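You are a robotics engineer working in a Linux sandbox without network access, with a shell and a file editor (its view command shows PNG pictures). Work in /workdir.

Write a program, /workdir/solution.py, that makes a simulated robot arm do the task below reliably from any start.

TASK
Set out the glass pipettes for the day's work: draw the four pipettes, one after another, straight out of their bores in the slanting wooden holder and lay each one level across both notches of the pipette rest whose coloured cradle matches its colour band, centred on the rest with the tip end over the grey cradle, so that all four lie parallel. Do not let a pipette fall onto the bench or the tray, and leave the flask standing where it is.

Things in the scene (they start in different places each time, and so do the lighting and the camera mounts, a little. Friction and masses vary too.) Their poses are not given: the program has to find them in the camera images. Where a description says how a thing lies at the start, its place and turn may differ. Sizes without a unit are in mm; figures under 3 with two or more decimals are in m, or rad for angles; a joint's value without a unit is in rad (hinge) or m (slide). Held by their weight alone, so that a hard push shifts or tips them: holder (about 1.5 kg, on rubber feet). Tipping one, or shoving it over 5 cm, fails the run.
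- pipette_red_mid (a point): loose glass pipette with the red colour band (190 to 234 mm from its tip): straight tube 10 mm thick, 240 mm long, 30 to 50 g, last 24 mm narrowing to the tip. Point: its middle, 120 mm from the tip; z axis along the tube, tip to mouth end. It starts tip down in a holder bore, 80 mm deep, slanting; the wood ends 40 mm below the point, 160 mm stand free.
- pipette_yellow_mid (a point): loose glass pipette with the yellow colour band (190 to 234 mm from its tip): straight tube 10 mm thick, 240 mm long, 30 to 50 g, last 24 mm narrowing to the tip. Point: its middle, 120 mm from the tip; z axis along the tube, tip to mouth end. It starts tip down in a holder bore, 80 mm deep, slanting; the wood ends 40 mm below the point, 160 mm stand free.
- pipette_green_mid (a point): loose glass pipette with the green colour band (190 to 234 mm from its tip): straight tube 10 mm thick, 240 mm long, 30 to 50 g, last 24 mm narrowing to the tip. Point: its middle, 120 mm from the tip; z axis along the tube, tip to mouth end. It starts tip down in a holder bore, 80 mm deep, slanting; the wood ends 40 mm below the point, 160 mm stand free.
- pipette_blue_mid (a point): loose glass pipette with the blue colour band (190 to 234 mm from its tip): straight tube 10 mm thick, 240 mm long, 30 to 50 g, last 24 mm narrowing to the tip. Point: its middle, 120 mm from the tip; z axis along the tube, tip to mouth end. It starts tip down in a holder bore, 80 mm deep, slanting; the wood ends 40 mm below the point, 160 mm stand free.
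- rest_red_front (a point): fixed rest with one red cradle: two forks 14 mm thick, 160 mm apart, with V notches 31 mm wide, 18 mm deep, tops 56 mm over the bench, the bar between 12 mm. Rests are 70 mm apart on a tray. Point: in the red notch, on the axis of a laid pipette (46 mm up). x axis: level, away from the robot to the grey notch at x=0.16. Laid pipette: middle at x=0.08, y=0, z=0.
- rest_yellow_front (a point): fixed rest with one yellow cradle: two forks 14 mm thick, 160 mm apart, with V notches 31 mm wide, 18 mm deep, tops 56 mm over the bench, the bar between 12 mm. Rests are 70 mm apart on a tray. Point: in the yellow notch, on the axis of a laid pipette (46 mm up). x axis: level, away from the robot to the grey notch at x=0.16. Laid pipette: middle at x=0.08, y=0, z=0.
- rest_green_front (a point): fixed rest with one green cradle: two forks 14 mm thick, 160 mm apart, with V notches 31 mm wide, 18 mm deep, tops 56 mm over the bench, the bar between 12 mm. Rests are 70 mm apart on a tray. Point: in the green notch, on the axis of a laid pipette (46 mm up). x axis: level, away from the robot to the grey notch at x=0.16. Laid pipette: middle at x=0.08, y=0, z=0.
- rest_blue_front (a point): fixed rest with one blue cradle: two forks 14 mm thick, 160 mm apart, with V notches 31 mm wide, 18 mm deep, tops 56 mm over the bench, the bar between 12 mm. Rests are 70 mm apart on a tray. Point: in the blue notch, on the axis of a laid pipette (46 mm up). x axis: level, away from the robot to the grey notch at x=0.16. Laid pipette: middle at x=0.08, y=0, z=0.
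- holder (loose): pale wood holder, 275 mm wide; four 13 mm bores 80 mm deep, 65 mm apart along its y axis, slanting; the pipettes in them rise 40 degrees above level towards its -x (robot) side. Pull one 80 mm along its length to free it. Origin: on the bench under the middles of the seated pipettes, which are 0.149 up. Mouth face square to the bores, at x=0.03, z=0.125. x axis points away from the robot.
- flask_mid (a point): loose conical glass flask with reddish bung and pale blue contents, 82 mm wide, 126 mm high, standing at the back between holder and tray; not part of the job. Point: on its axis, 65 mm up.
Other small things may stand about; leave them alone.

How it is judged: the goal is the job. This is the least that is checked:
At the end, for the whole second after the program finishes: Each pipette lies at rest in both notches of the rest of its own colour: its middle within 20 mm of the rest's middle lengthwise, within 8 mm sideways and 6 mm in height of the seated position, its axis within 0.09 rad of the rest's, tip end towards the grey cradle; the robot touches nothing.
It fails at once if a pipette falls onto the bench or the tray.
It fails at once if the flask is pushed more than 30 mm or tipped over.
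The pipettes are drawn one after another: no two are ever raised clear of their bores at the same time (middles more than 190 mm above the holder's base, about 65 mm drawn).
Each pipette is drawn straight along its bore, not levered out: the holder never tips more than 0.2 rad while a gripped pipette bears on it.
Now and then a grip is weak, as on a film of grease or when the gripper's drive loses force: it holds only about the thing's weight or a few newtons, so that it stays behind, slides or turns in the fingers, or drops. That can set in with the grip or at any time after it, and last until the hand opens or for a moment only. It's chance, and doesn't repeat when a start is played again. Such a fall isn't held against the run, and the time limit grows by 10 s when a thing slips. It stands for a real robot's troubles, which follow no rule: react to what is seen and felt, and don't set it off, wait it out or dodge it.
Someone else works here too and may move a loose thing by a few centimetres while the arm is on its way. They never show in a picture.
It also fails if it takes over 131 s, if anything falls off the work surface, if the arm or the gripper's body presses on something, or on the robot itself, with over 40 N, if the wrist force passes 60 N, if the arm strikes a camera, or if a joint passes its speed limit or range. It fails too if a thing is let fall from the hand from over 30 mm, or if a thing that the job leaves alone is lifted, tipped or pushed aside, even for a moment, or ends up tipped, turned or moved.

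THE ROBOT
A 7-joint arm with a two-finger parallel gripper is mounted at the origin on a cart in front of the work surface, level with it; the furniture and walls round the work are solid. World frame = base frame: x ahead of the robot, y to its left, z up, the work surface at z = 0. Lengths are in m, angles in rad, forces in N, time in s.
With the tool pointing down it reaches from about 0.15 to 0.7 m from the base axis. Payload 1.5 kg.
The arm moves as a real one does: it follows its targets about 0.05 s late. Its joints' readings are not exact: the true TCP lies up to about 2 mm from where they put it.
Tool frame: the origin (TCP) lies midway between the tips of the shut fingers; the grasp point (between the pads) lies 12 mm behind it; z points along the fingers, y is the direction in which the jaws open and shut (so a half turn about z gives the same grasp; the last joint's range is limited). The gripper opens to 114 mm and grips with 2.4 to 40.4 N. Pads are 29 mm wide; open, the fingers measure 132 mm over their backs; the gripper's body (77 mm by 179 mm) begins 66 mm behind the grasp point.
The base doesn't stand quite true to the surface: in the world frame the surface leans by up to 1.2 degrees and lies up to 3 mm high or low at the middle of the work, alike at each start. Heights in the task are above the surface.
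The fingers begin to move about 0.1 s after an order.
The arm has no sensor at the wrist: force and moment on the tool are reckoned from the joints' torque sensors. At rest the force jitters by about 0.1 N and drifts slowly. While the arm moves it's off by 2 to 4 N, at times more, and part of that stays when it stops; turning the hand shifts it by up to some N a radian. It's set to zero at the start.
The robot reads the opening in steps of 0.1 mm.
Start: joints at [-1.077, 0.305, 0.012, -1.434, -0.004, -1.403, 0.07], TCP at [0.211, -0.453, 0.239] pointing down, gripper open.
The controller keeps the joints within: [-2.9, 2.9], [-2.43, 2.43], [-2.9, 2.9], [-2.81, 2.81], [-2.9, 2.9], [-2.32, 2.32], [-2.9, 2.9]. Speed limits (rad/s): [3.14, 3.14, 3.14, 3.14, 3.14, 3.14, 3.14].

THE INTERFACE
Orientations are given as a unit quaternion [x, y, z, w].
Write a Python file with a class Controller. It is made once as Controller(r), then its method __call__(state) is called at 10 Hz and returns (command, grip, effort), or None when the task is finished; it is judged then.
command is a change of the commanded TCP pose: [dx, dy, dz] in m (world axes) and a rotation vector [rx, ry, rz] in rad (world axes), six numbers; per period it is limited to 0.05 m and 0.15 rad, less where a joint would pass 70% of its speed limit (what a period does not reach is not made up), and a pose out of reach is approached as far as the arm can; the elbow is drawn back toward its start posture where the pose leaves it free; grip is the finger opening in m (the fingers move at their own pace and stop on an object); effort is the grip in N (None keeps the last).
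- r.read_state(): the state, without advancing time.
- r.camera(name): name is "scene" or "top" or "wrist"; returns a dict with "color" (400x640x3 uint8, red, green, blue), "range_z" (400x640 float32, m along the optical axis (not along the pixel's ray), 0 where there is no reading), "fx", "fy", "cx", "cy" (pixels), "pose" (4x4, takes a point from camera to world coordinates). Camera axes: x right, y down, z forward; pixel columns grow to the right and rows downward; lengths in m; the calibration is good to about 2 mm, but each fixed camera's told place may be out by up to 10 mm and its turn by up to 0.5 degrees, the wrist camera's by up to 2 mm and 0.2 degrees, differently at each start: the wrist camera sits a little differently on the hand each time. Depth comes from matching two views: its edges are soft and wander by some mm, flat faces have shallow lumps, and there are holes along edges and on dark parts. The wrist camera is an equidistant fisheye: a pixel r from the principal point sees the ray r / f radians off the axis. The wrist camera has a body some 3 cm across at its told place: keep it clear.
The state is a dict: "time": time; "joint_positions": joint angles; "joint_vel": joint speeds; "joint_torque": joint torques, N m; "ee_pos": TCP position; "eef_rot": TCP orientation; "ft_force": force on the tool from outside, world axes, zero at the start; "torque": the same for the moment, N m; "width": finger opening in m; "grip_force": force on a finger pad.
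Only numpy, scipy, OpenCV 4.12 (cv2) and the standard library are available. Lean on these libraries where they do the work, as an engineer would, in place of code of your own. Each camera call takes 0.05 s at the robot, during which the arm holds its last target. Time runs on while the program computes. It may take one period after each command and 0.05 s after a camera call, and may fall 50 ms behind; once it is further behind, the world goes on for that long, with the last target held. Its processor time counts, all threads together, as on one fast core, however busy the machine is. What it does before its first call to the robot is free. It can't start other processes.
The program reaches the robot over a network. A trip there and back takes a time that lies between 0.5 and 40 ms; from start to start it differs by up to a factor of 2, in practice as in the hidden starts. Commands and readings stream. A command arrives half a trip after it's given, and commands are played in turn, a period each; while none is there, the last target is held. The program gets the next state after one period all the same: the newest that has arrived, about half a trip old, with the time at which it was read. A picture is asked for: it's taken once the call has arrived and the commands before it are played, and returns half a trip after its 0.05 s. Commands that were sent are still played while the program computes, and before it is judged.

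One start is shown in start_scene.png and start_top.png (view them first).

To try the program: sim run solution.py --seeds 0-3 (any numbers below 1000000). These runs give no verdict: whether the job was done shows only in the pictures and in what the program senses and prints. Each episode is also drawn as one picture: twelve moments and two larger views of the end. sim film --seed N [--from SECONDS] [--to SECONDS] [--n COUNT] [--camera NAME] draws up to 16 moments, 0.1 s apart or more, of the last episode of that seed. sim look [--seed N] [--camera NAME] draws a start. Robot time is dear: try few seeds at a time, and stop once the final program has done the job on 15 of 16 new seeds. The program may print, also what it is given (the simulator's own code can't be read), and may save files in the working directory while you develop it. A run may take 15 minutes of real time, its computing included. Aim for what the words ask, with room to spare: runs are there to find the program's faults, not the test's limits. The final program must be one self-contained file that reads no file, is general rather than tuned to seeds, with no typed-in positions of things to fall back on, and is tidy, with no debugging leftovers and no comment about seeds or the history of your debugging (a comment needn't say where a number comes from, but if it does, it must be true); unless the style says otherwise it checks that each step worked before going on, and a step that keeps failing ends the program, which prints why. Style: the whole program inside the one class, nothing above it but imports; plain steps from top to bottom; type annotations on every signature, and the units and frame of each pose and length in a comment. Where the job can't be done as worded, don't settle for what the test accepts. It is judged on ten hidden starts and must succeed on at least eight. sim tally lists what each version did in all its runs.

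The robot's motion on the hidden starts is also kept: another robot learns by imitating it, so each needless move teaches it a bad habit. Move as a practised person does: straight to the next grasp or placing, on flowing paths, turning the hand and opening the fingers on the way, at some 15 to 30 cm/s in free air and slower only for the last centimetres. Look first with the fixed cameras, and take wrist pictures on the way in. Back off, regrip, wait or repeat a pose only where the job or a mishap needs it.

View /workdir/start_scene.png

View /workdir/start_top.png

```bash
cd /workdir; ls -la; sim --help; sim run --help; sim look --help; sim film --help; nproc; python3 -c "import numpy,scipy,cv2,sys;print(sys.version,numpy.__version__,scipy.__version__)"; python3 -c "import matplotlib"
```

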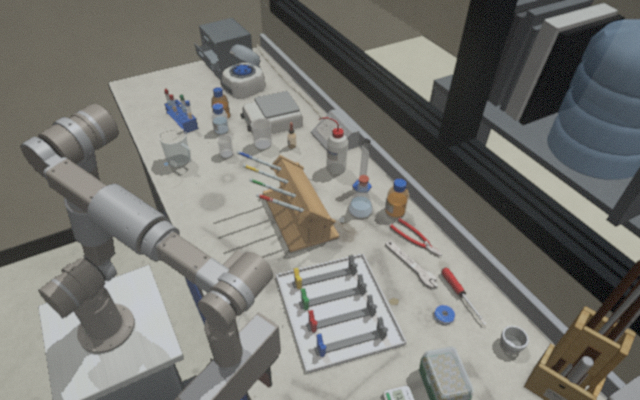

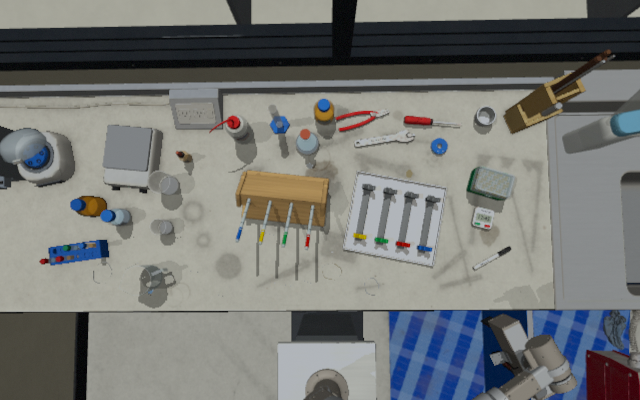

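```text
total 756
drwxr-xr-x  3 agent agent   4096 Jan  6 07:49 .
drwxr-xr-x 23 root  root    4096 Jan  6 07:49 ..
drwxr-xr-x  2 agent agent   4096 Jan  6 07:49 pics
-rw-r--r--  1 agent agent 431738 Jan  1  1970 start_scene.png
-rw-r--r--  1 agent agent 324015 Jan  1  1970 start_top.png
usage: sim [-h] {run,look,film,tally} ...

positional arguments:
  {run,look,film,tally}

options:
  -h, --help            show this help message and exit
usage: sim run [-h] [--seeds SEEDS] [--film] program

positional arguments:
  program

options:
  -h, --help     show this help message and exit
  --seeds SEEDS
  --film
usage: sim look [-h] [--seed SEED] [--camera CAMERA]

options:
  -h, --help       show this help message and exit
  --seed SEED
  --camera CAMERA
usage: sim film [-h] [--seed SEED] [--from START] [--to STOP] [--n N]
                [--camera CAMERA]

options:
  -h, --help       show this help message and exit
  --seed SEED
  --from START
  --to STOP
  --n N
  --camera CAMERA
4
3.13.15 (main, Aug  5 2026, 12:25:43) [GCC 15.3.0] 2.3.5 1.16.1
Traceback (most recent call last):
  File "<string>", line 1, in <module>
    import matplotlib
ModuleNotFoundError: No module named 'matplotlib'
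```

```bash
cd /workdir; mkdir -p dev data; cat > dev/probe.py <<'E'
import numpy as np, pickle, time
class Controller:
    def __init__(s,r):
        s.r=r
    def __call__(s,st):
        d={n:s.r.camera(n) for n in ("scene","top","wrist")}
        d['top2']=s.r.camera('top')
        d['st']=st
        print(st)
        for n in ("scene","top","wrist"): print(n,{k:v for k,v in d[n].items() if k not in('color','range_z')})
        pickle.dump(d,open('/workdir/data/p_%d.pkl'%time.time_ns(),'wb'))
        return None
E
sim run dev/probe.py --seeds 0-5; ls data pics
```

```text
seed 0: ran (1.62 s)
  peaks (forces smoothed over 0.04 s; joint_speed as a share of its limit): {'wrist_N': 0.13, 'joint_speed': 0.0}
  printed:
    {'time': 0.0, 'joint_positions': array([-1.07805025e+00,  3.04902858e-01,  1.45090377e-02, -1.43875692e+00,
           -1.99966862e-04, -1.39991586e+00,  6.87731684e-02]), 'joint_vel': array([-2.81833079e-03, -1.12064232e-03, -2.68626906e-03, -4.83137849e-04,
            3.54457436e-03,  7.43681595e-05,  2.96941857e-03]), 'joint_torque': array([  0.02931674, -20.16083277,  -0.58980302,   8.285442  ,
            -0.48840911,  -0.02251451,   0.02063714]), 'ee_pos': array([ 0.21237793, -0.45168307,  0.23651987]), 'eef_rot': array([ 8.43797043e-01, -5.36657502e-01,  1.34749498e-04, -2.29310890e-03]), 'ft_force': array([0., 0., 0.]), 'torque': array([-0.00402182, -0.00260146, -0.00604945]), 'grip_force': 0.0, 'width': 0.11424}
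    scene {'fx': 473.25316705300816, 'fy': 473.25316705300816, 'cx': 313.5538559365218, 'cy': 212.62542548985985, 'pose': array([[ 0.86625089, -0.37351373,  0.33180851,  0.1456966 ],
           [-0.49912274, -0.61768695,  0.60773294, -0.80522486],
           [-0.0220428 , -0.69206237, -0.72150107,  1.06517388],
           [ 0.        ,  0.        ,  0.        ,  1.        ]])}
    top {'fx': 429.56613399307, 'fy': 429.56613399307, 'cx': 318.737496739473, 'cy': 203.12787790983262, 'pose': array([[-1.63790548e-04, -9.97839767e-01,  6.56945455e-02,
             5.26250438e-01],
           [-9.99966844e-01, -3.71421211e-04, -8.13467796e-03,
             3.52070803e-02],
           [ 8.14150550e-03, -6.56936997e-02, -9.97806621e-01,
             1.42478431e+00],
           [ 0.00000000e+00,  0.00000000e+00,  0.00000000e+00,
             1.00000000e+00]])}
    wrist {'fx': 309.70691628693146, 'fy': 309.70691628693146, 'cx': 323.1196757228218, 'cy': 198.6001291887187, 'pose': array([[-0.90578367, -0.40991067, -0.10737406,  0.24547833],
           [-0.4237146 ,  0.87337064,  0.24018672, -0.51734414],
           [-0.00467774,  0.26305316, -0.96477   ,  0.4014498 ],
           [ 0.        ,  0.        ,  0.        ,  1.        ]])}
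seed 1: ran (1.67 s, 0.07 s of it while the program computed)
  peaks (forces smoothed over 0.04 s; joint_speed as a share of its limit): {'wrist_N': 0.13, 'joint_speed': 0.0}
  printed:
    {'time': 0.0, 'joint_positions': array([-1.07804726e+00,  3.04905600e-01,  1.45048655e-02, -1.43875989e+00,
           -1.99121747e-04, -1.39990795e+00,  6.87672552e-02]), 'joint_vel': array([-0.00264115, -0.00067066, -0.00037458,  0.00056507,  0.00369667,
           -0.00084535,  0.00331655]), 'joint_torque': array([ 3.23144869e-02, -2.01385267e+01, -5.79079684e-01,  8.31199488e+00,
           -4.68539146e-01, -1.39474176e-02,  2.02878858e-02]), 'ee_pos': array([ 0.21237837, -0.45168421,  0.23651749]), 'eef_rot': array([ 8.43798322e-01, -5.36655493e-01,  1.35622389e-04, -2.29242135e-03]), 'ft_force': array([0., 0., 0.]), 'torque': array([ 0.00596966, -0.0136583 ,  0.00404095]), 'grip_force': 0.0, 'width': 0.11424}
    scene {'fx': 473.25316705300816, 'fy': 473.25316705300816, 'cx': 313.5538559365218, 'cy': 212.62542548985985, 'pose': array([[ 0.86976471, -0.35285312,  0.34496961,  0.16359954],
           [-0.49346233, -0.62484929,  0.60502751, -0.78568008],
           [ 0.00206817, -0.69646108, -0.71759159,  1.06389683],
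           [ 0.        ,  0.        ,  0.        ,  1.        ]])}
    top {'fx': 429.56613399307, 'fy': 429.56613399307, 'cx': 318.737496739473, 'cy': 203.12787790983262, 'pose': array([[-0.01916727, -0.99895527,  0.04148465,  0.52108813],
           [-0.99976599,  0.0187336 , -0.01081736,  0.02597355],
           [ 0.01002891, -0.04168228, -0.99908058,  1.41718257],
           [ 0.        ,  0.        ,  0.        ,  1.        ]])}
    wrist {'fx': 309.70691628693146, 'fy': 309.70691628693146, 'cx': 323.1196757228218, 'cy': 198.6001291887187, 'pose': array([[-0.90586391, -0.40974642, -0.10732409,  0.24539092],
           [-0.42354284,  0.8734399 ,  0.24023779, -0.51738122],
           [-0.00469543,  0.26307909, -0.96476284,  0.40144823],
           [ 0.        ,  0.        ,  0.        ,  1.        ]])}
seed 2: ran (1.59 s)
  peaks (forces smoothed over 0.04 s; joint_speed as a share of its limit): {'wrist_N': 0.13, 'joint_speed': 0.0}
  printed:
    {'time': 0.0, 'joint_positions': array([-1.07804324e+00,  3.04905702e-01,  1.45067896e-02, -1.43875719e+00,
           -2.02376630e-04, -1.39990555e+00,  6.87692489e-02]), 'joint_vel': array([-0.00085136, -0.00018723, -0.00095667, -0.00136647,  0.00354709,
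           -0.00146359,  0.00294201]), 'joint_torque': array([ 2.89143319e-02, -2.01590011e+01, -6.12417869e-01,  8.28519869e+00,
           -4.82298124e-01, -2.10006299e-02, -3.49040204e-03]), 'ee_pos': array([ 0.21238103, -0.45168516,  0.23651848]), 'eef_rot': array([ 8.43799511e-01, -5.36653633e-01,  1.37185332e-04, -2.29007238e-03]), 'ft_force': array([0., 0., 0.]), 'torque': array([ 0.00150344,  0.00784353, -0.00427188]), 'grip_force': 0.0, 'width': 0.11424}
    scene {'fx': 473.25316705300816, 'fy': 473.25316705300816, 'cx': 313.5538559365218, 'cy': 212.62542548985985, 'pose': array([[ 0.87469697, -0.3466272 ,  0.33875478,  0.13974468],
           [-0.48463224, -0.63426723,  0.60235925, -0.80226995],
           [ 0.00606696, -0.6910533 , -0.72277834,  1.06977313],
           [ 0.        ,  0.        ,  0.        ,  1.        ]])}
    top {'fx': 429.56613399307, 'fy': 429.56613399307, 'cx': 318.737496739473, 'cy': 203.12787790983262, 'pose': array([[-3.00369829e-02, -9.97420713e-01,  6.51897358e-02,
             5.10829150e-01],
           [-9.99548217e-01,  2.99033268e-02, -3.02524966e-03,
             1.67672420e-02],
           [ 1.06805670e-03, -6.52511536e-02, -9.97868301e-01,
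             1.45057363e+00],
           [ 0.00000000e+00,  0.00000000e+00,  0.00000000e+00,
             1.00000000e+00]])}
    wrist {'fx': 309.70691628693146, 'fy': 309.70691628693146, 'cx': 323.1196757228218, 'cy': 198.6001291887187, 'pose': array([[-0.90578787, -0.40991658, -0.10731599,  0.24550022],
           [-0.42370494,  0.87336978,  0.24020689, -0.51733255],
           [-0.00473824,  0.2630468 , -0.96477144,  0.401456  ],
           [ 0.        ,  0.        ,  0.        ,  1.        ]])}
seed 3: ran (1.66 s, 0.08 s of it while the program computed)
  peaks (forces smoothed over 0.04 s; joint_speed as a share of its limit): {'wrist_N': 0.13, 'joint_speed': 0.0}
  printed:
    {'time': 0.0, 'joint_positions': array([-1.07804614e+00,  3.04905164e-01,  1.45038015e-02, -1.43875753e+00,
           -1.95095254e-04, -1.39990952e+00,  6.87701923e-02]), 'joint_vel': array([-1.48382915e-03,  5.19098306e-05, -1.92190835e-03, -1.08436214e-03,
            2.96006994e-03, -2.50230237e-03,  2.78399988e-03]), 'joint_torque': array([ 5.15608068e-02, -2.01494757e+01, -6.00772116e-01,  8.26482761e+00,
           -4.82878041e-01, -8.05362739e-03,  2.49432580e-02]), 'ee_pos': array([ 0.21237968, -0.45168384,  0.23651847]), 'eef_rot': array([ 8.43797376e-01, -5.36656975e-01,  1.37020911e-04, -2.29373204e-03]), 'ft_force': array([0., 0., 0.]), 'torque': array([-0.00397307, -0.00552328, -0.00844606]), 'grip_force': 0.0, 'width': 0.11424}
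    scene {'fx': 473.25316705300816, 'fy': 473.25316705300816, 'cx': 313.5538559365218, 'cy': 212.62542548985985, 'pose': array([[ 0.88943549, -0.31361215,  0.33249351,  0.15059412],
           [-0.45638492, -0.64892838,  0.60877316, -0.78965916],
           [ 0.02484581, -0.69320948, -0.72030778,  1.07425161],
           [ 0.        ,  0.        ,  0.        ,  1.        ]])}
    top {'fx': 429.56613399307, 'fy': 429.56613399307, 'cx': 318.737496739473, 'cy': 203.12787790983262, 'pose': array([[-0.01236211, -0.99871232,  0.04920251,  0.52562067],
           [-0.99990543,  0.0120504 , -0.00662681,  0.01654913],
           [ 0.00602537, -0.04927978, -0.99876684,  1.44466468],
           [ 0.        ,  0.        ,  0.        ,  1.        ]])}
    wrist {'fx': 309.70691628693146, 'fy': 309.70691628693146, 'cx': 323.1196757228218, 'cy': 198.6001291887187, 'pose': array([[-0.90586391, -0.40974642, -0.10732409,  0.24539018],
           [-0.42354284,  0.8734399 ,  0.24023779, -0.51738057],
           [-0.00469543,  0.26307909, -0.96476284,  0.4014474 ],
           [ 0.        ,  0.        ,  0.        ,  1.        ]])}
seed 4: ran (1.64 s)
  peaks (forces smoothed over 0.04 s; joint_speed as a share of its limit): {'wrist_N': 0.13, 'joint_speed': 0.0}
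  printed:
    {'time': 0.0, 'joint_positions': array([-1.07804656e+00,  3.04905726e-01,  1.45059448e-02, -1.43875514e+00,
           -1.98497682e-04, -1.39990973e+00,  6.87637002e-02]), 'joint_vel': array([-0.001957  , -0.00115689, -0.00223906, -0.00019738,  0.00342478,
           -0.00200778,  0.00278086]), 'joint_torque': array([ 3.69192523e-02, -2.01770536e+01, -6.08923477e-01,  8.28928936e+00,
           -4.93025349e-01,  8.36485674e-03, -8.89404459e-03]), 'ee_pos': array([ 0.21237994, -0.45168491,  0.23651912]), 'eef_rot': array([ 8.43799711e-01, -5.36653309e-01,  1.37103639e-04, -2.29215270e-03]), 'ft_force': array([0., 0., 0.]), 'torque': array([ 0.01568785, -0.01126767,  0.01684695]), 'grip_force': 0.0, 'width': 0.11424}
    scene {'fx': 473.25316705300816, 'fy': 473.25316705300816, 'cx': 313.5538559365218, 'cy': 212.62542548985985, 'pose': array([[ 0.87274456, -0.35733922,  0.33260429,  0.15663817],
           [-0.48815017, -0.6459662 ,  0.58688762, -0.77995894],
           [ 0.00513317, -0.67456382, -0.73819869,  1.08908388],
           [ 0.        ,  0.        ,  0.        ,  1.        ]])}
    top {'fx': 429.56613399307, 'fy': 429.56613399307, 'cx': 318.737496739473, 'cy': 203.12787790983262, 'pose': array([[-0.03555383, -0.99706108,  0.06786103,  0.52410426],
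           [-0.99928798,  0.0346109 , -0.01502087,  0.02356391],
           [ 0.01262799, -0.06834676, -0.9975817 ,  1.41205201],
           [ 0.        ,  0.        ,  0.        ,  1.        ]])}
    wrist {'fx': 309.70691628693146, 'fy': 309.70691628693146, 'cx': 323.1196757228218, 'cy': 198.6001291887187, 'pose': array([[-0.90581612, -0.40983688, -0.10738202,  0.24544785],
           [-0.42364526,  0.87338776,  0.2402468 , -0.51734856],
           [-0.00467585,  0.26311131, -0.96475415,  0.40144573],
           [ 0.        ,  0.        ,  0.        ,  1.        ]])}
seed 5: ran (1.64 s)
  peaks (forces smoothed over 0.04 s; joint_speed as a share of its limit): {'wrist_N': 0.13, 'joint_speed': 0.0}
  printed:
    {'time': 0.0, 'joint_positions': array([-1.07804591e+00,  3.04902554e-01,  1.45051669e-02, -1.43876210e+00,
           -1.97929364e-04, -1.39991349e+00,  6.87627941e-02]), 'joint_vel': array([-0.00220097, -0.00169288, -0.00131434, -0.00050203,  0.00349415,
           -0.00329325,  0.00207836]), 'joint_torque': array([  0.04622306, -20.18247132,  -0.58847961,   8.25456026,
            -0.49705053,  -0.02654031,   0.02973991]), 'ee_pos': array([ 0.21237812, -0.45168131,  0.23651816]), 'eef_rot': array([ 8.43799907e-01, -5.36652994e-01,  1.33854480e-04, -2.29407945e-03]), 'ft_force': array([0., 0., 0.]), 'torque': array([-0.0013258 ,  0.00354876,  0.00568869]), 'grip_force': 0.0, 'width': 0.11424}
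    scene {'fx': 473.25316705300816, 'fy': 473.25316705300816, 'cx': 313.5538559365218, 'cy': 212.62542548985985, 'pose': array([[ 0.86053136, -0.36716751,  0.35309177,  0.1545087 ],
           [-0.5093633 , -0.61219115,  0.60479006, -0.77504   ],
           [-0.0058996 , -0.70029281, -0.71383134,  1.06457743],
           [ 0.        ,  0.        ,  0.        ,  1.        ]])}
    top {'fx': 429.56613399307, 'fy': 429.56613399307, 'cx': 318.737496739473, 'cy': 203.12787790983262, 'pose': array([[-0.02256628, -0.99694394,  0.07479004,  0.49974503],
           [-0.99970198,  0.02180527, -0.01097644,  0.02323968],
           [ 0.00931208, -0.07501544, -0.99713889,  1.44321112],
           [ 0.        ,  0.        ,  0.        ,  1.        ]])}
    wrist {'fx': 309.70691628693146, 'fy': 309.70691628693146, 'cx': 323.1196757228218, 'cy': 198.6001291887187, 'pose': array([[-0.90581612, -0.40983688, -0.10738202,  0.2454441 ],
           [-0.42364526,  0.87338776,  0.2402468 , -0.51734686],
           [-0.00467585,  0.26311131, -0.96475415,  0.40144746],
           [ 0.        ,  0.        ,  0.        ,  1.        ]])}
6 run
data:
p_1799221919848134089.pkl
p_1799221920330294969.pkl
p_1799221921235875761.pkl
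p_1799221921632060962.pkl
p_1799221934973567032.pkl
p_1799221935036583046.pkl

pics:
```

```bash
cd /workdir; cat > dev/v.py <<'E'
import pickle,glob,cv2,numpy as np
fs=sorted(glob.glob('data/p_*.pkl'))
T=[];S=[];D=[]
for f in fs:
    d=pickle.load(open(f,'rb'))
    T.append(cv2.resize(d['top']['color'][90:330,140:520,::-1],None,fx=2,fy=2,interpolation=cv2.INTER_CUBIC))
    S.append(cv2.resize(d['scene']['color'][100:400,160:500,::-1],None,fx=2,fy=2,interpolation=cv2.INTER_CUBIC))
    c=d['top'];z=c['range_z'];v,u=np.mgrid[:400,:640]
    P=np.stack([(u-c['cx'])/c['fx']*z,(v-c['cy'])/c['fy']*z,z],-1)@c['pose'][:3,:3].T+c['pose'][:3,3]
    h=cv2.applyColorMap(np.clip((P[...,2]+.02)/.27*255,0,255).astype('u1'),cv2.COLORMAP_TURBO);h[z==0]=0
    D.append(cv2.resize(h[90:330,140:520],None,fx=2,fy=2,interpolation=0))
g=lambda L,n:np.vstack([np.hstack(L[i:i+n]) for i in range(0,len(L),n)])
cv2.imwrite('pics/T.png',g(T,2));cv2.imwrite('pics/S.png',g(S,3));cv2.imwrite('pics/D.png',g(D,2))
cv2.imwrite('pics/W.png',d['wrist']['color'][...,::-1])
E
python3 dev/v.py
```

View /workdir/pics/T.png

View /workdir/pics/S.png

View /workdir/pics/D.png

View /workdir/pics/W.png

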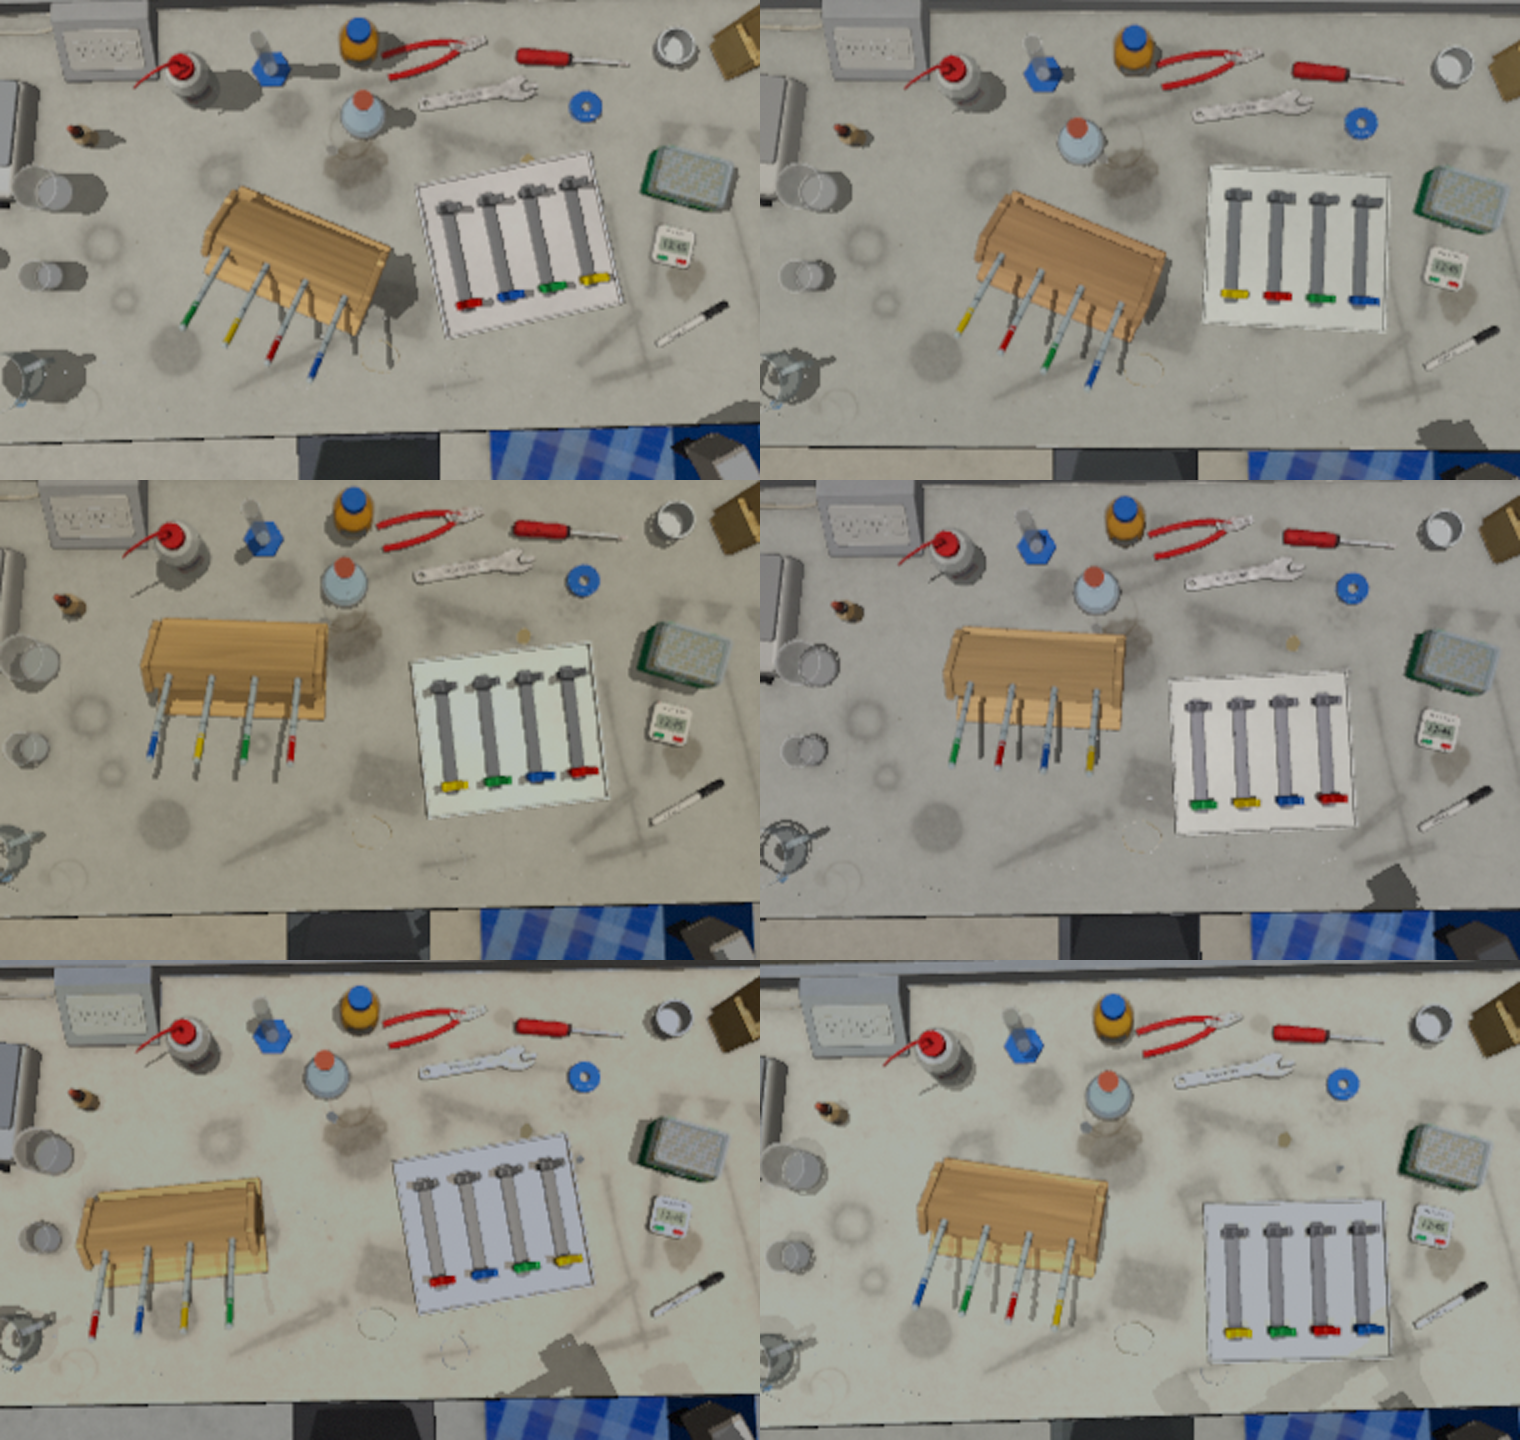

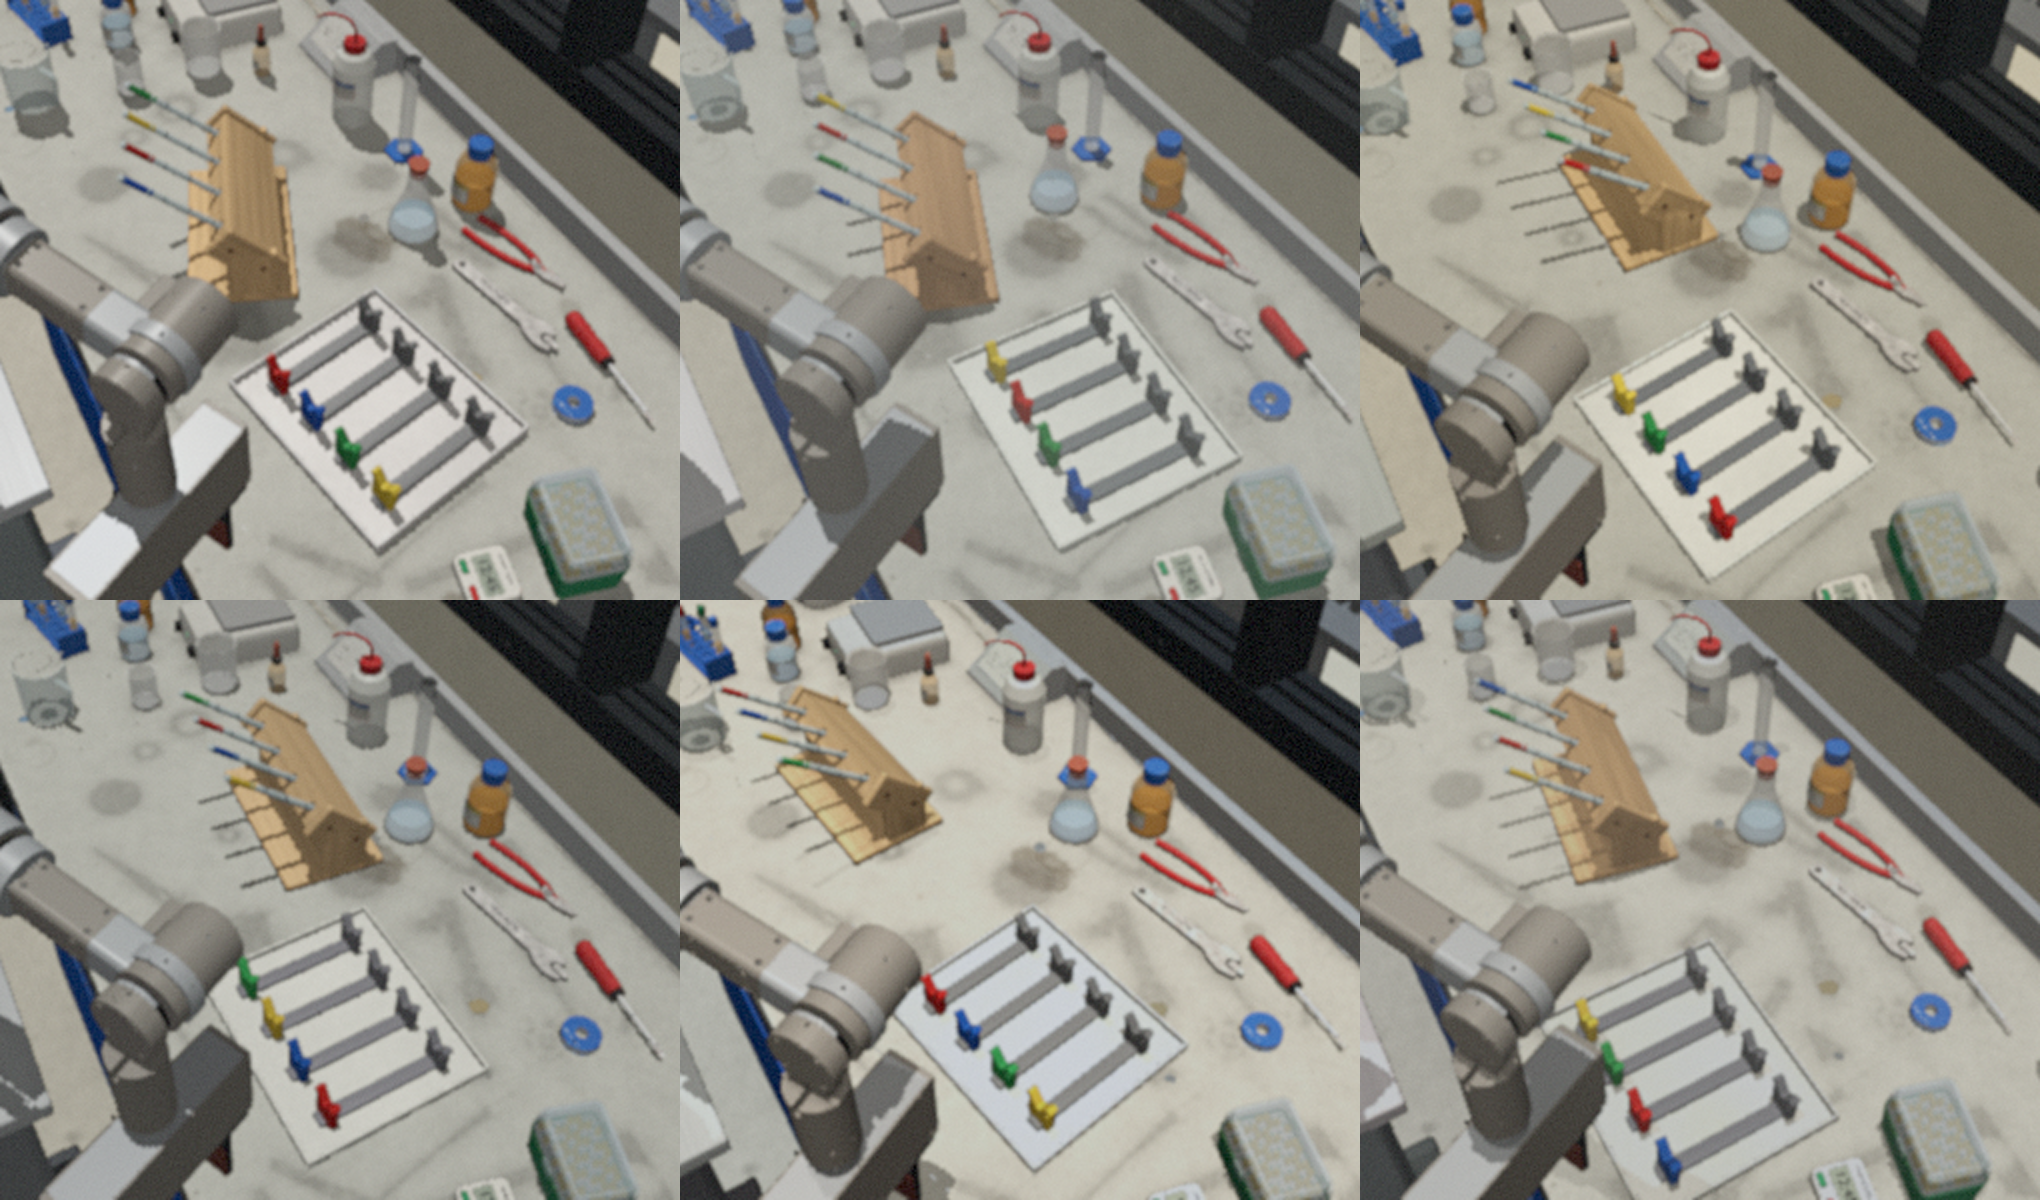

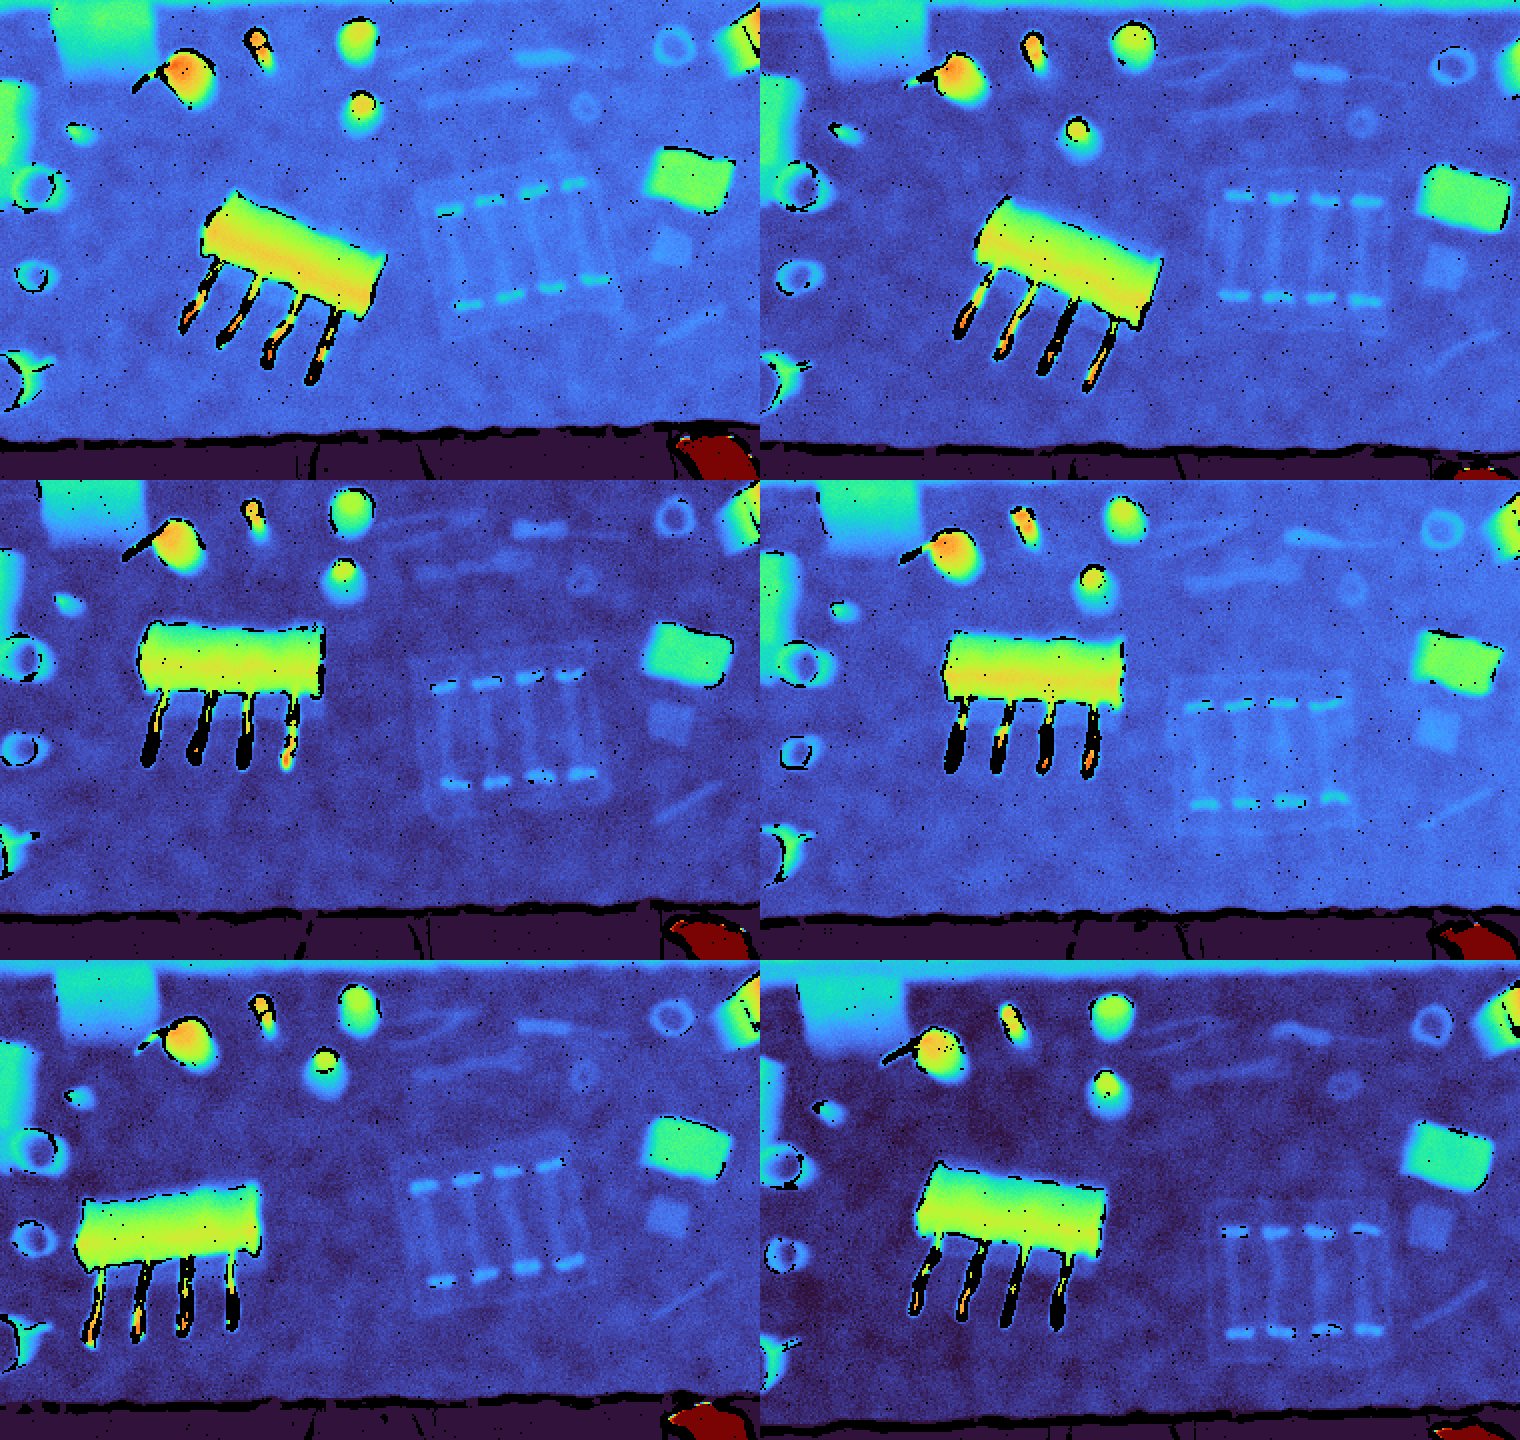

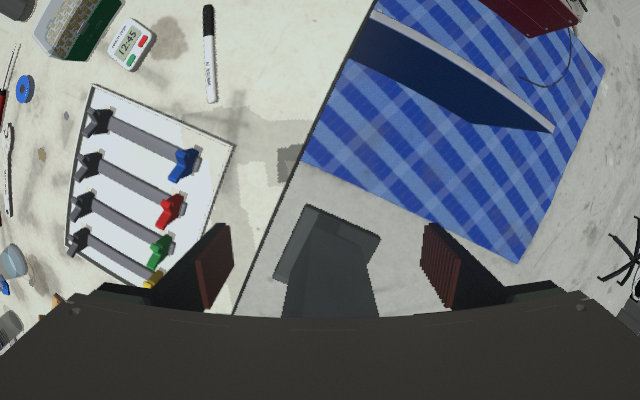

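```bash
cd /workdir; cat > dev/u.py <<'E'
import numpy as np,cv2,pickle,glob
def rays(c,fish):
    v,u=np.mgrid[:400,:640]; x=(u-c['cx'])/c['fx'];y=(v-c['cy'])/c['fy']
    if fish:
        r=np.hypot(x,y)+1e-9; k=np.tan(r)/r; x=x*k;y=y*k
    return np.stack([x,y,np.ones_like(x)],-1)
def cloud(c,fish):
    return (rays(c,fish)*c['range_z'][...,None])@c['pose'][:3,:3].T+c['pose'][:3,3]
def plane(P):
    k=np.abs(P[:,2])<.025
    for t in (.012,.006,.004,.003,.003):
        A=np.c_[P[:,0]-.45,P[:,1],np.ones(len(P))]
        w=np.linalg.lstsq(A[k],P[k,2],rcond=None)[0]; e=P[:,2]-A@w;k=np.abs(e)<t
    return w,e[k].std(),k.sum()
E
cat > dev/a.py <<'E'
from u import *
np.set_printoptions(precision=4,suppress=True)
for f in sorted(glob.glob('data/p_*.pkl')):
    d=pickle.load(open(f,'rb'))
    for n in('top','scene','wrist'):
        P=cloud(d[n],n=='wrist')[d[n]['range_z']>0]
        P=P[(P[:,0]>.25)&(P[:,0]<.75)&(abs(P[:,1])<.6)]
        print(n,*plane(P))
    c=d['top'];hsv=cv2.cvtColor(c['color'],cv2.COLOR_RGB2HSV);P=cloud(c,0)
    m=(hsv[...,1]>110)&(hsv[...,2]>40)&((hsv[...,0]>21)|(hsv[...,0]<7));m[:140]=0;m[310:]=0;m[:,:150]=0;m[:,460:]=0
    n,L,s,ce=cv2.connectedComponentsWithStats(m.astype('u1'))
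    for i in range(1,n):
        if s[i,4]>8: print('   ',s[i],np.median(hsv[L==i],0),np.median(P[(L==i)],0))
E
python3 dev/a.py
```

```text
top [ 0.0067 -0.0052  0.0126] 0.0016767135222693164 21526
scene [ 0.0065 -0.0014  0.0021] 0.0016629003773118776 16471
wrist [ 0.0021 -0.0019  0.0026] 0.0012493144967932815 50845
    [317 140   9   5  19] [  6. 161. 153.] [0.7854 0.0035 0.1457]
    [425 140  16  11 126] [107.  188.5 157. ] [ 0.7893 -0.3735  0.0236]
    [174 153   6   4  12] [  5.5 159.5  58. ] [0.7672 0.4593 0.0964]
    [430 226  15   7  68] [ 26.  255.  158.5] [ 0.5066 -0.3685  0.0506]
    [410 231  13   5  52] [ 69.  214.5 112.5] [ 0.4955 -0.3009  0.0503]
    [389 235  13   6  56] [108.  219.  132.5] [ 0.4844 -0.2324  0.051 ]
    [368 239  13   6  55] [  1. 242. 134.] [ 0.4733 -0.1655  0.0486]
    [232 243   6  10  26] [ 68.5 199.5  95. ] [0.4761 0.2597 0.1887]
    [252 249   8  13  39] [ 25. 232. 152.] [0.5108 0.0168 1.4506]
    [273 260   7  10  31] [  2. 227. 128.] [0.5108 0.0168 1.4506]
    [295 269   6  10  28] [108.5 217.5 121. ] [0.5108 0.0168 1.4506]
    [434 303  26   7 157] [108. 135. 133.] [0.5108 0.0168 1.4506]
    [385 305  11   5  55] [109. 208. 135.] [ 0.2433 -0.2419 -0.0837]
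    [408 304  14   6  39] [112. 118. 131.] [ 0.194  -0.3541 -0.3319]
top [ 0.0023 -0.0084  0.0049] 0.0016667636394305898 23115
scene [ 0.0023 -0.0014  0.008 ] 0.0016780990836749957 16958
wrist [0.0084 0.0008 0.0047] 0.0013077972443569213 51460
    [433 144  16  15 171] [107. 190. 155.] [ 0.7925 -0.3795  0.0164]
    [294 149   9  10  67] [  6. 158. 148.] [0.756  0.0842 0.1393]
    [177 153   6   4  15] [  6. 156.  77.] [0.7671 0.4599 0.0832]
    [371 235  13   5  52] [ 26. 255. 164.] [ 0.5099 -0.1651  0.0401]
    [392 236  14   4  54] [  1. 235. 146.] [ 0.5068 -0.2305  0.0467]
    [414 237  14   4  49] [ 69. 210. 110.] [ 0.502  -0.3005  0.0444]
    [435 238  15   5  54] [107. 225. 133.] [ 0.4988 -0.3694  0.0452]
    [238 246   8  11  39] [ 26. 255. 157.] [0.5263 0.0352 1.4248]
    [260 255   7  10  32] [  2.  217.5 144.5] [0.4505 0.186  0.1736]
    [282 264   6  10  28] [ 69. 212. 106.] [0.5263 0.0352 1.4248]
    [303 273   7  10  29] [108. 221. 131.] [0.4008 0.0591 0.1779]
top [ 0.0009 -0.0018 -0.0025] 0.0016781311941382216 23422
scene [ 0.0031 -0.0044 -0.0001] 0.0016659973833863674 17150
wrist [0.0032 0.0016 0.0062] 0.0012823719057613412 50407
    [424 140  16   8  89] [106. 192. 150.] [ 0.7714 -0.3641  0.0069]
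    [237 217   5  12  45] [ 26. 255. 162.] [0.5211 0.026  1.4172]
    [214 218   5  10  30] [107.  205.  132.5] [0.5211 0.026  1.4172]
    [284 218   4  13  39] [  2. 207. 147.] [0.5211 0.1107 0.1563]
    [260 220   5   9  30] [ 68.  215.5 105.5] [0.5211 0.026  1.4172]
    [424 233  15   6  61] [  2. 251. 132.] [ 0.4688 -0.3477  0.0353]
    [403 236  14   5  55] [107. 223. 115.] [ 0.4632 -0.2773  0.0369]
    [382 238  14   5  56] [ 68.  213.   97.5] [ 0.4556 -0.2116  0.03  ]
    [361 240  13   6  60] [ 26.  255.  153.5] [ 0.4504 -0.1401  0.0321]
    [429 303  31   7 203] [109. 144. 123.] [ 0.237  -0.3925 -0.04  ]
    [380 304  11   6  58] [109. 203. 123.] [ 0.2253 -0.2316 -0.1014]
    [401 305  12   5  36] [112.  139.  116.5] [ 0.0637 -0.4255 -0.8177]
top [ 0.0001 -0.0138  0.0091] 0.001679149209163038 22152
scene [ 0.0034 -0.0121 -0.0061] 0.0016662428261215196 15970
wrist [0.0022 0.0037 0.0045] 0.0012815533143743678 51034
    [303 140   8   3  20] [  6. 156. 147.] [0.7836 0.0417 0.1305]
    [429 140  15  12 137] [107. 194. 159.] [ 0.7841 -0.3869  0.0215]
    [176 151   5   5  18] [  5. 155.  78.] [0.7548 0.4514 0.0797]
    [235 222   5   9  25] [ 71. 219. 112.] [0.5256 0.0165 1.4447]
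    [258 223   4   9  28] [  1. 236. 135.] [0.5256 0.0165 1.4447]
    [303 223   5  12  37] [ 25. 234. 145.] [0.521  0.0469 0.1877]
    [281 224   4  10  27] [108. 223. 119.] [0.5256 0.0165 1.4447]
    [419 247  15   5  59] [  1. 238. 132.] [ 0.4419 -0.3367  0.0508]
    [377 249  13   5  55] [ 25. 255. 145.] [ 0.4371 -0.1957  0.0469]
    [398 248  14   5  54] [108.  217.  116.5] [ 0.4392 -0.268   0.048 ]
    [355 250  13   5  49] [ 70. 210. 109.] [ 0.4345 -0.1282  0.0457]
    [386 306  14   4  47] [110. 196. 147.] [0.5256 0.0165 1.4447]
    [407 306   9   4  25] [112. 119. 136.] [0.5256 0.0165 1.4447]
    [434 306  26   4 104] [109.  143.5 132. ] [0.5256 0.0165 1.4447]
top [ 0.0027 -0.0075 -0.0045] 0.0016733696525342596 21791
scene [-0.0016 -0.0116 -0.0028] 0.001650585154362729 17102
wrist [0.0021 0.0011 0.0006] 0.0012552005926245347 51037
    [424 141  16  15 167] [107. 190. 167.] [ 0.7863 -0.3789  0.0093]
    [176 155   4   4  13] [  6. 173.  79.] [0.7617 0.4621 0.0659]
    [417 237  14   6  55] [ 25. 255. 149.] [ 0.4797 -0.3322  0.03  ]
    [397 241  13   5  53] [ 70. 214. 112.] [ 0.4688 -0.2644  0.0366]
    [376 244  13   6  52] [107.  224.5 128. ] [ 0.4601 -0.195   0.0308]
    [355 248  13   5  53] [  1. 237. 142.] [ 0.4493 -0.1247  0.0344]
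    [230 261   4  13  42] [ 25. 255. 152.] [0.4997 0.0232 1.4432]
    [254 261   2  10  19] [ 70. 235. 113.] [0.4997 0.0232 1.4432]
    [208 266   4  10  29] [108. 229. 129.] [0.4112 0.3346 0.1798]
    [185 268   4  11  33] [  1. 233. 145.] [0.4997 0.0232 1.4432]
    [390 309  12   1  12] [108.5 121.  100. ] [0.4997 0.0232 1.4432]
    [406 309  16   1  16] [113.  131.5  87.5] [0.4997 0.0232 1.4432]
    [427 308  33   2  44] [109.  147.5  97.5] [0.4997 0.0232 1.4432]
top [-0.0054 -0.0078 -0.0078] 0.0016650757462647308 23379
scene [-0.0085 -0.0103 -0.0003] 0.00165674826981657 18030
wrist [-0.0008  0.0007  0.0023] 0.0012641125683885738 45073
    [267 140  11   1  11] [106. 202. 168.] [ 0.8369  0.1503 -0.0057]
    [424 144  15  16 171] [107. 193. 174.] [ 0.7784 -0.3773  0.0023]
    [309 146  10  10  33] [  6. 159. 163.] [0.774  0.0124 0.1187]
    [217 252   6  11  31] [107. 231. 139.] [0.5241 0.0236 1.4121]
    [240 255   5  11  29] [ 70. 225. 115.] [0.5241 0.0236 1.4121]
    [263 259   5  10  30] [  1.  251.  151.5] [0.5241 0.0236 1.4121]
    [286 262   5  11  33] [ 26. 255. 163.] [0.5241 0.0236 1.4121]
    [394 273  14   6  60] [ 70. 217. 110.] [ 0.379  -0.2489  0.0304]
    [415 273  15   5  60] [  1. 251. 147.] [ 0.3785 -0.3181  0.032 ]
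    [437 272  15   6  70] [107. 232. 125.] [ 0.3774 -0.3884  0.0302]
    [372 274  14   5  64] [ 26. 255. 160.] [ 0.3788 -0.18    0.0296]
```

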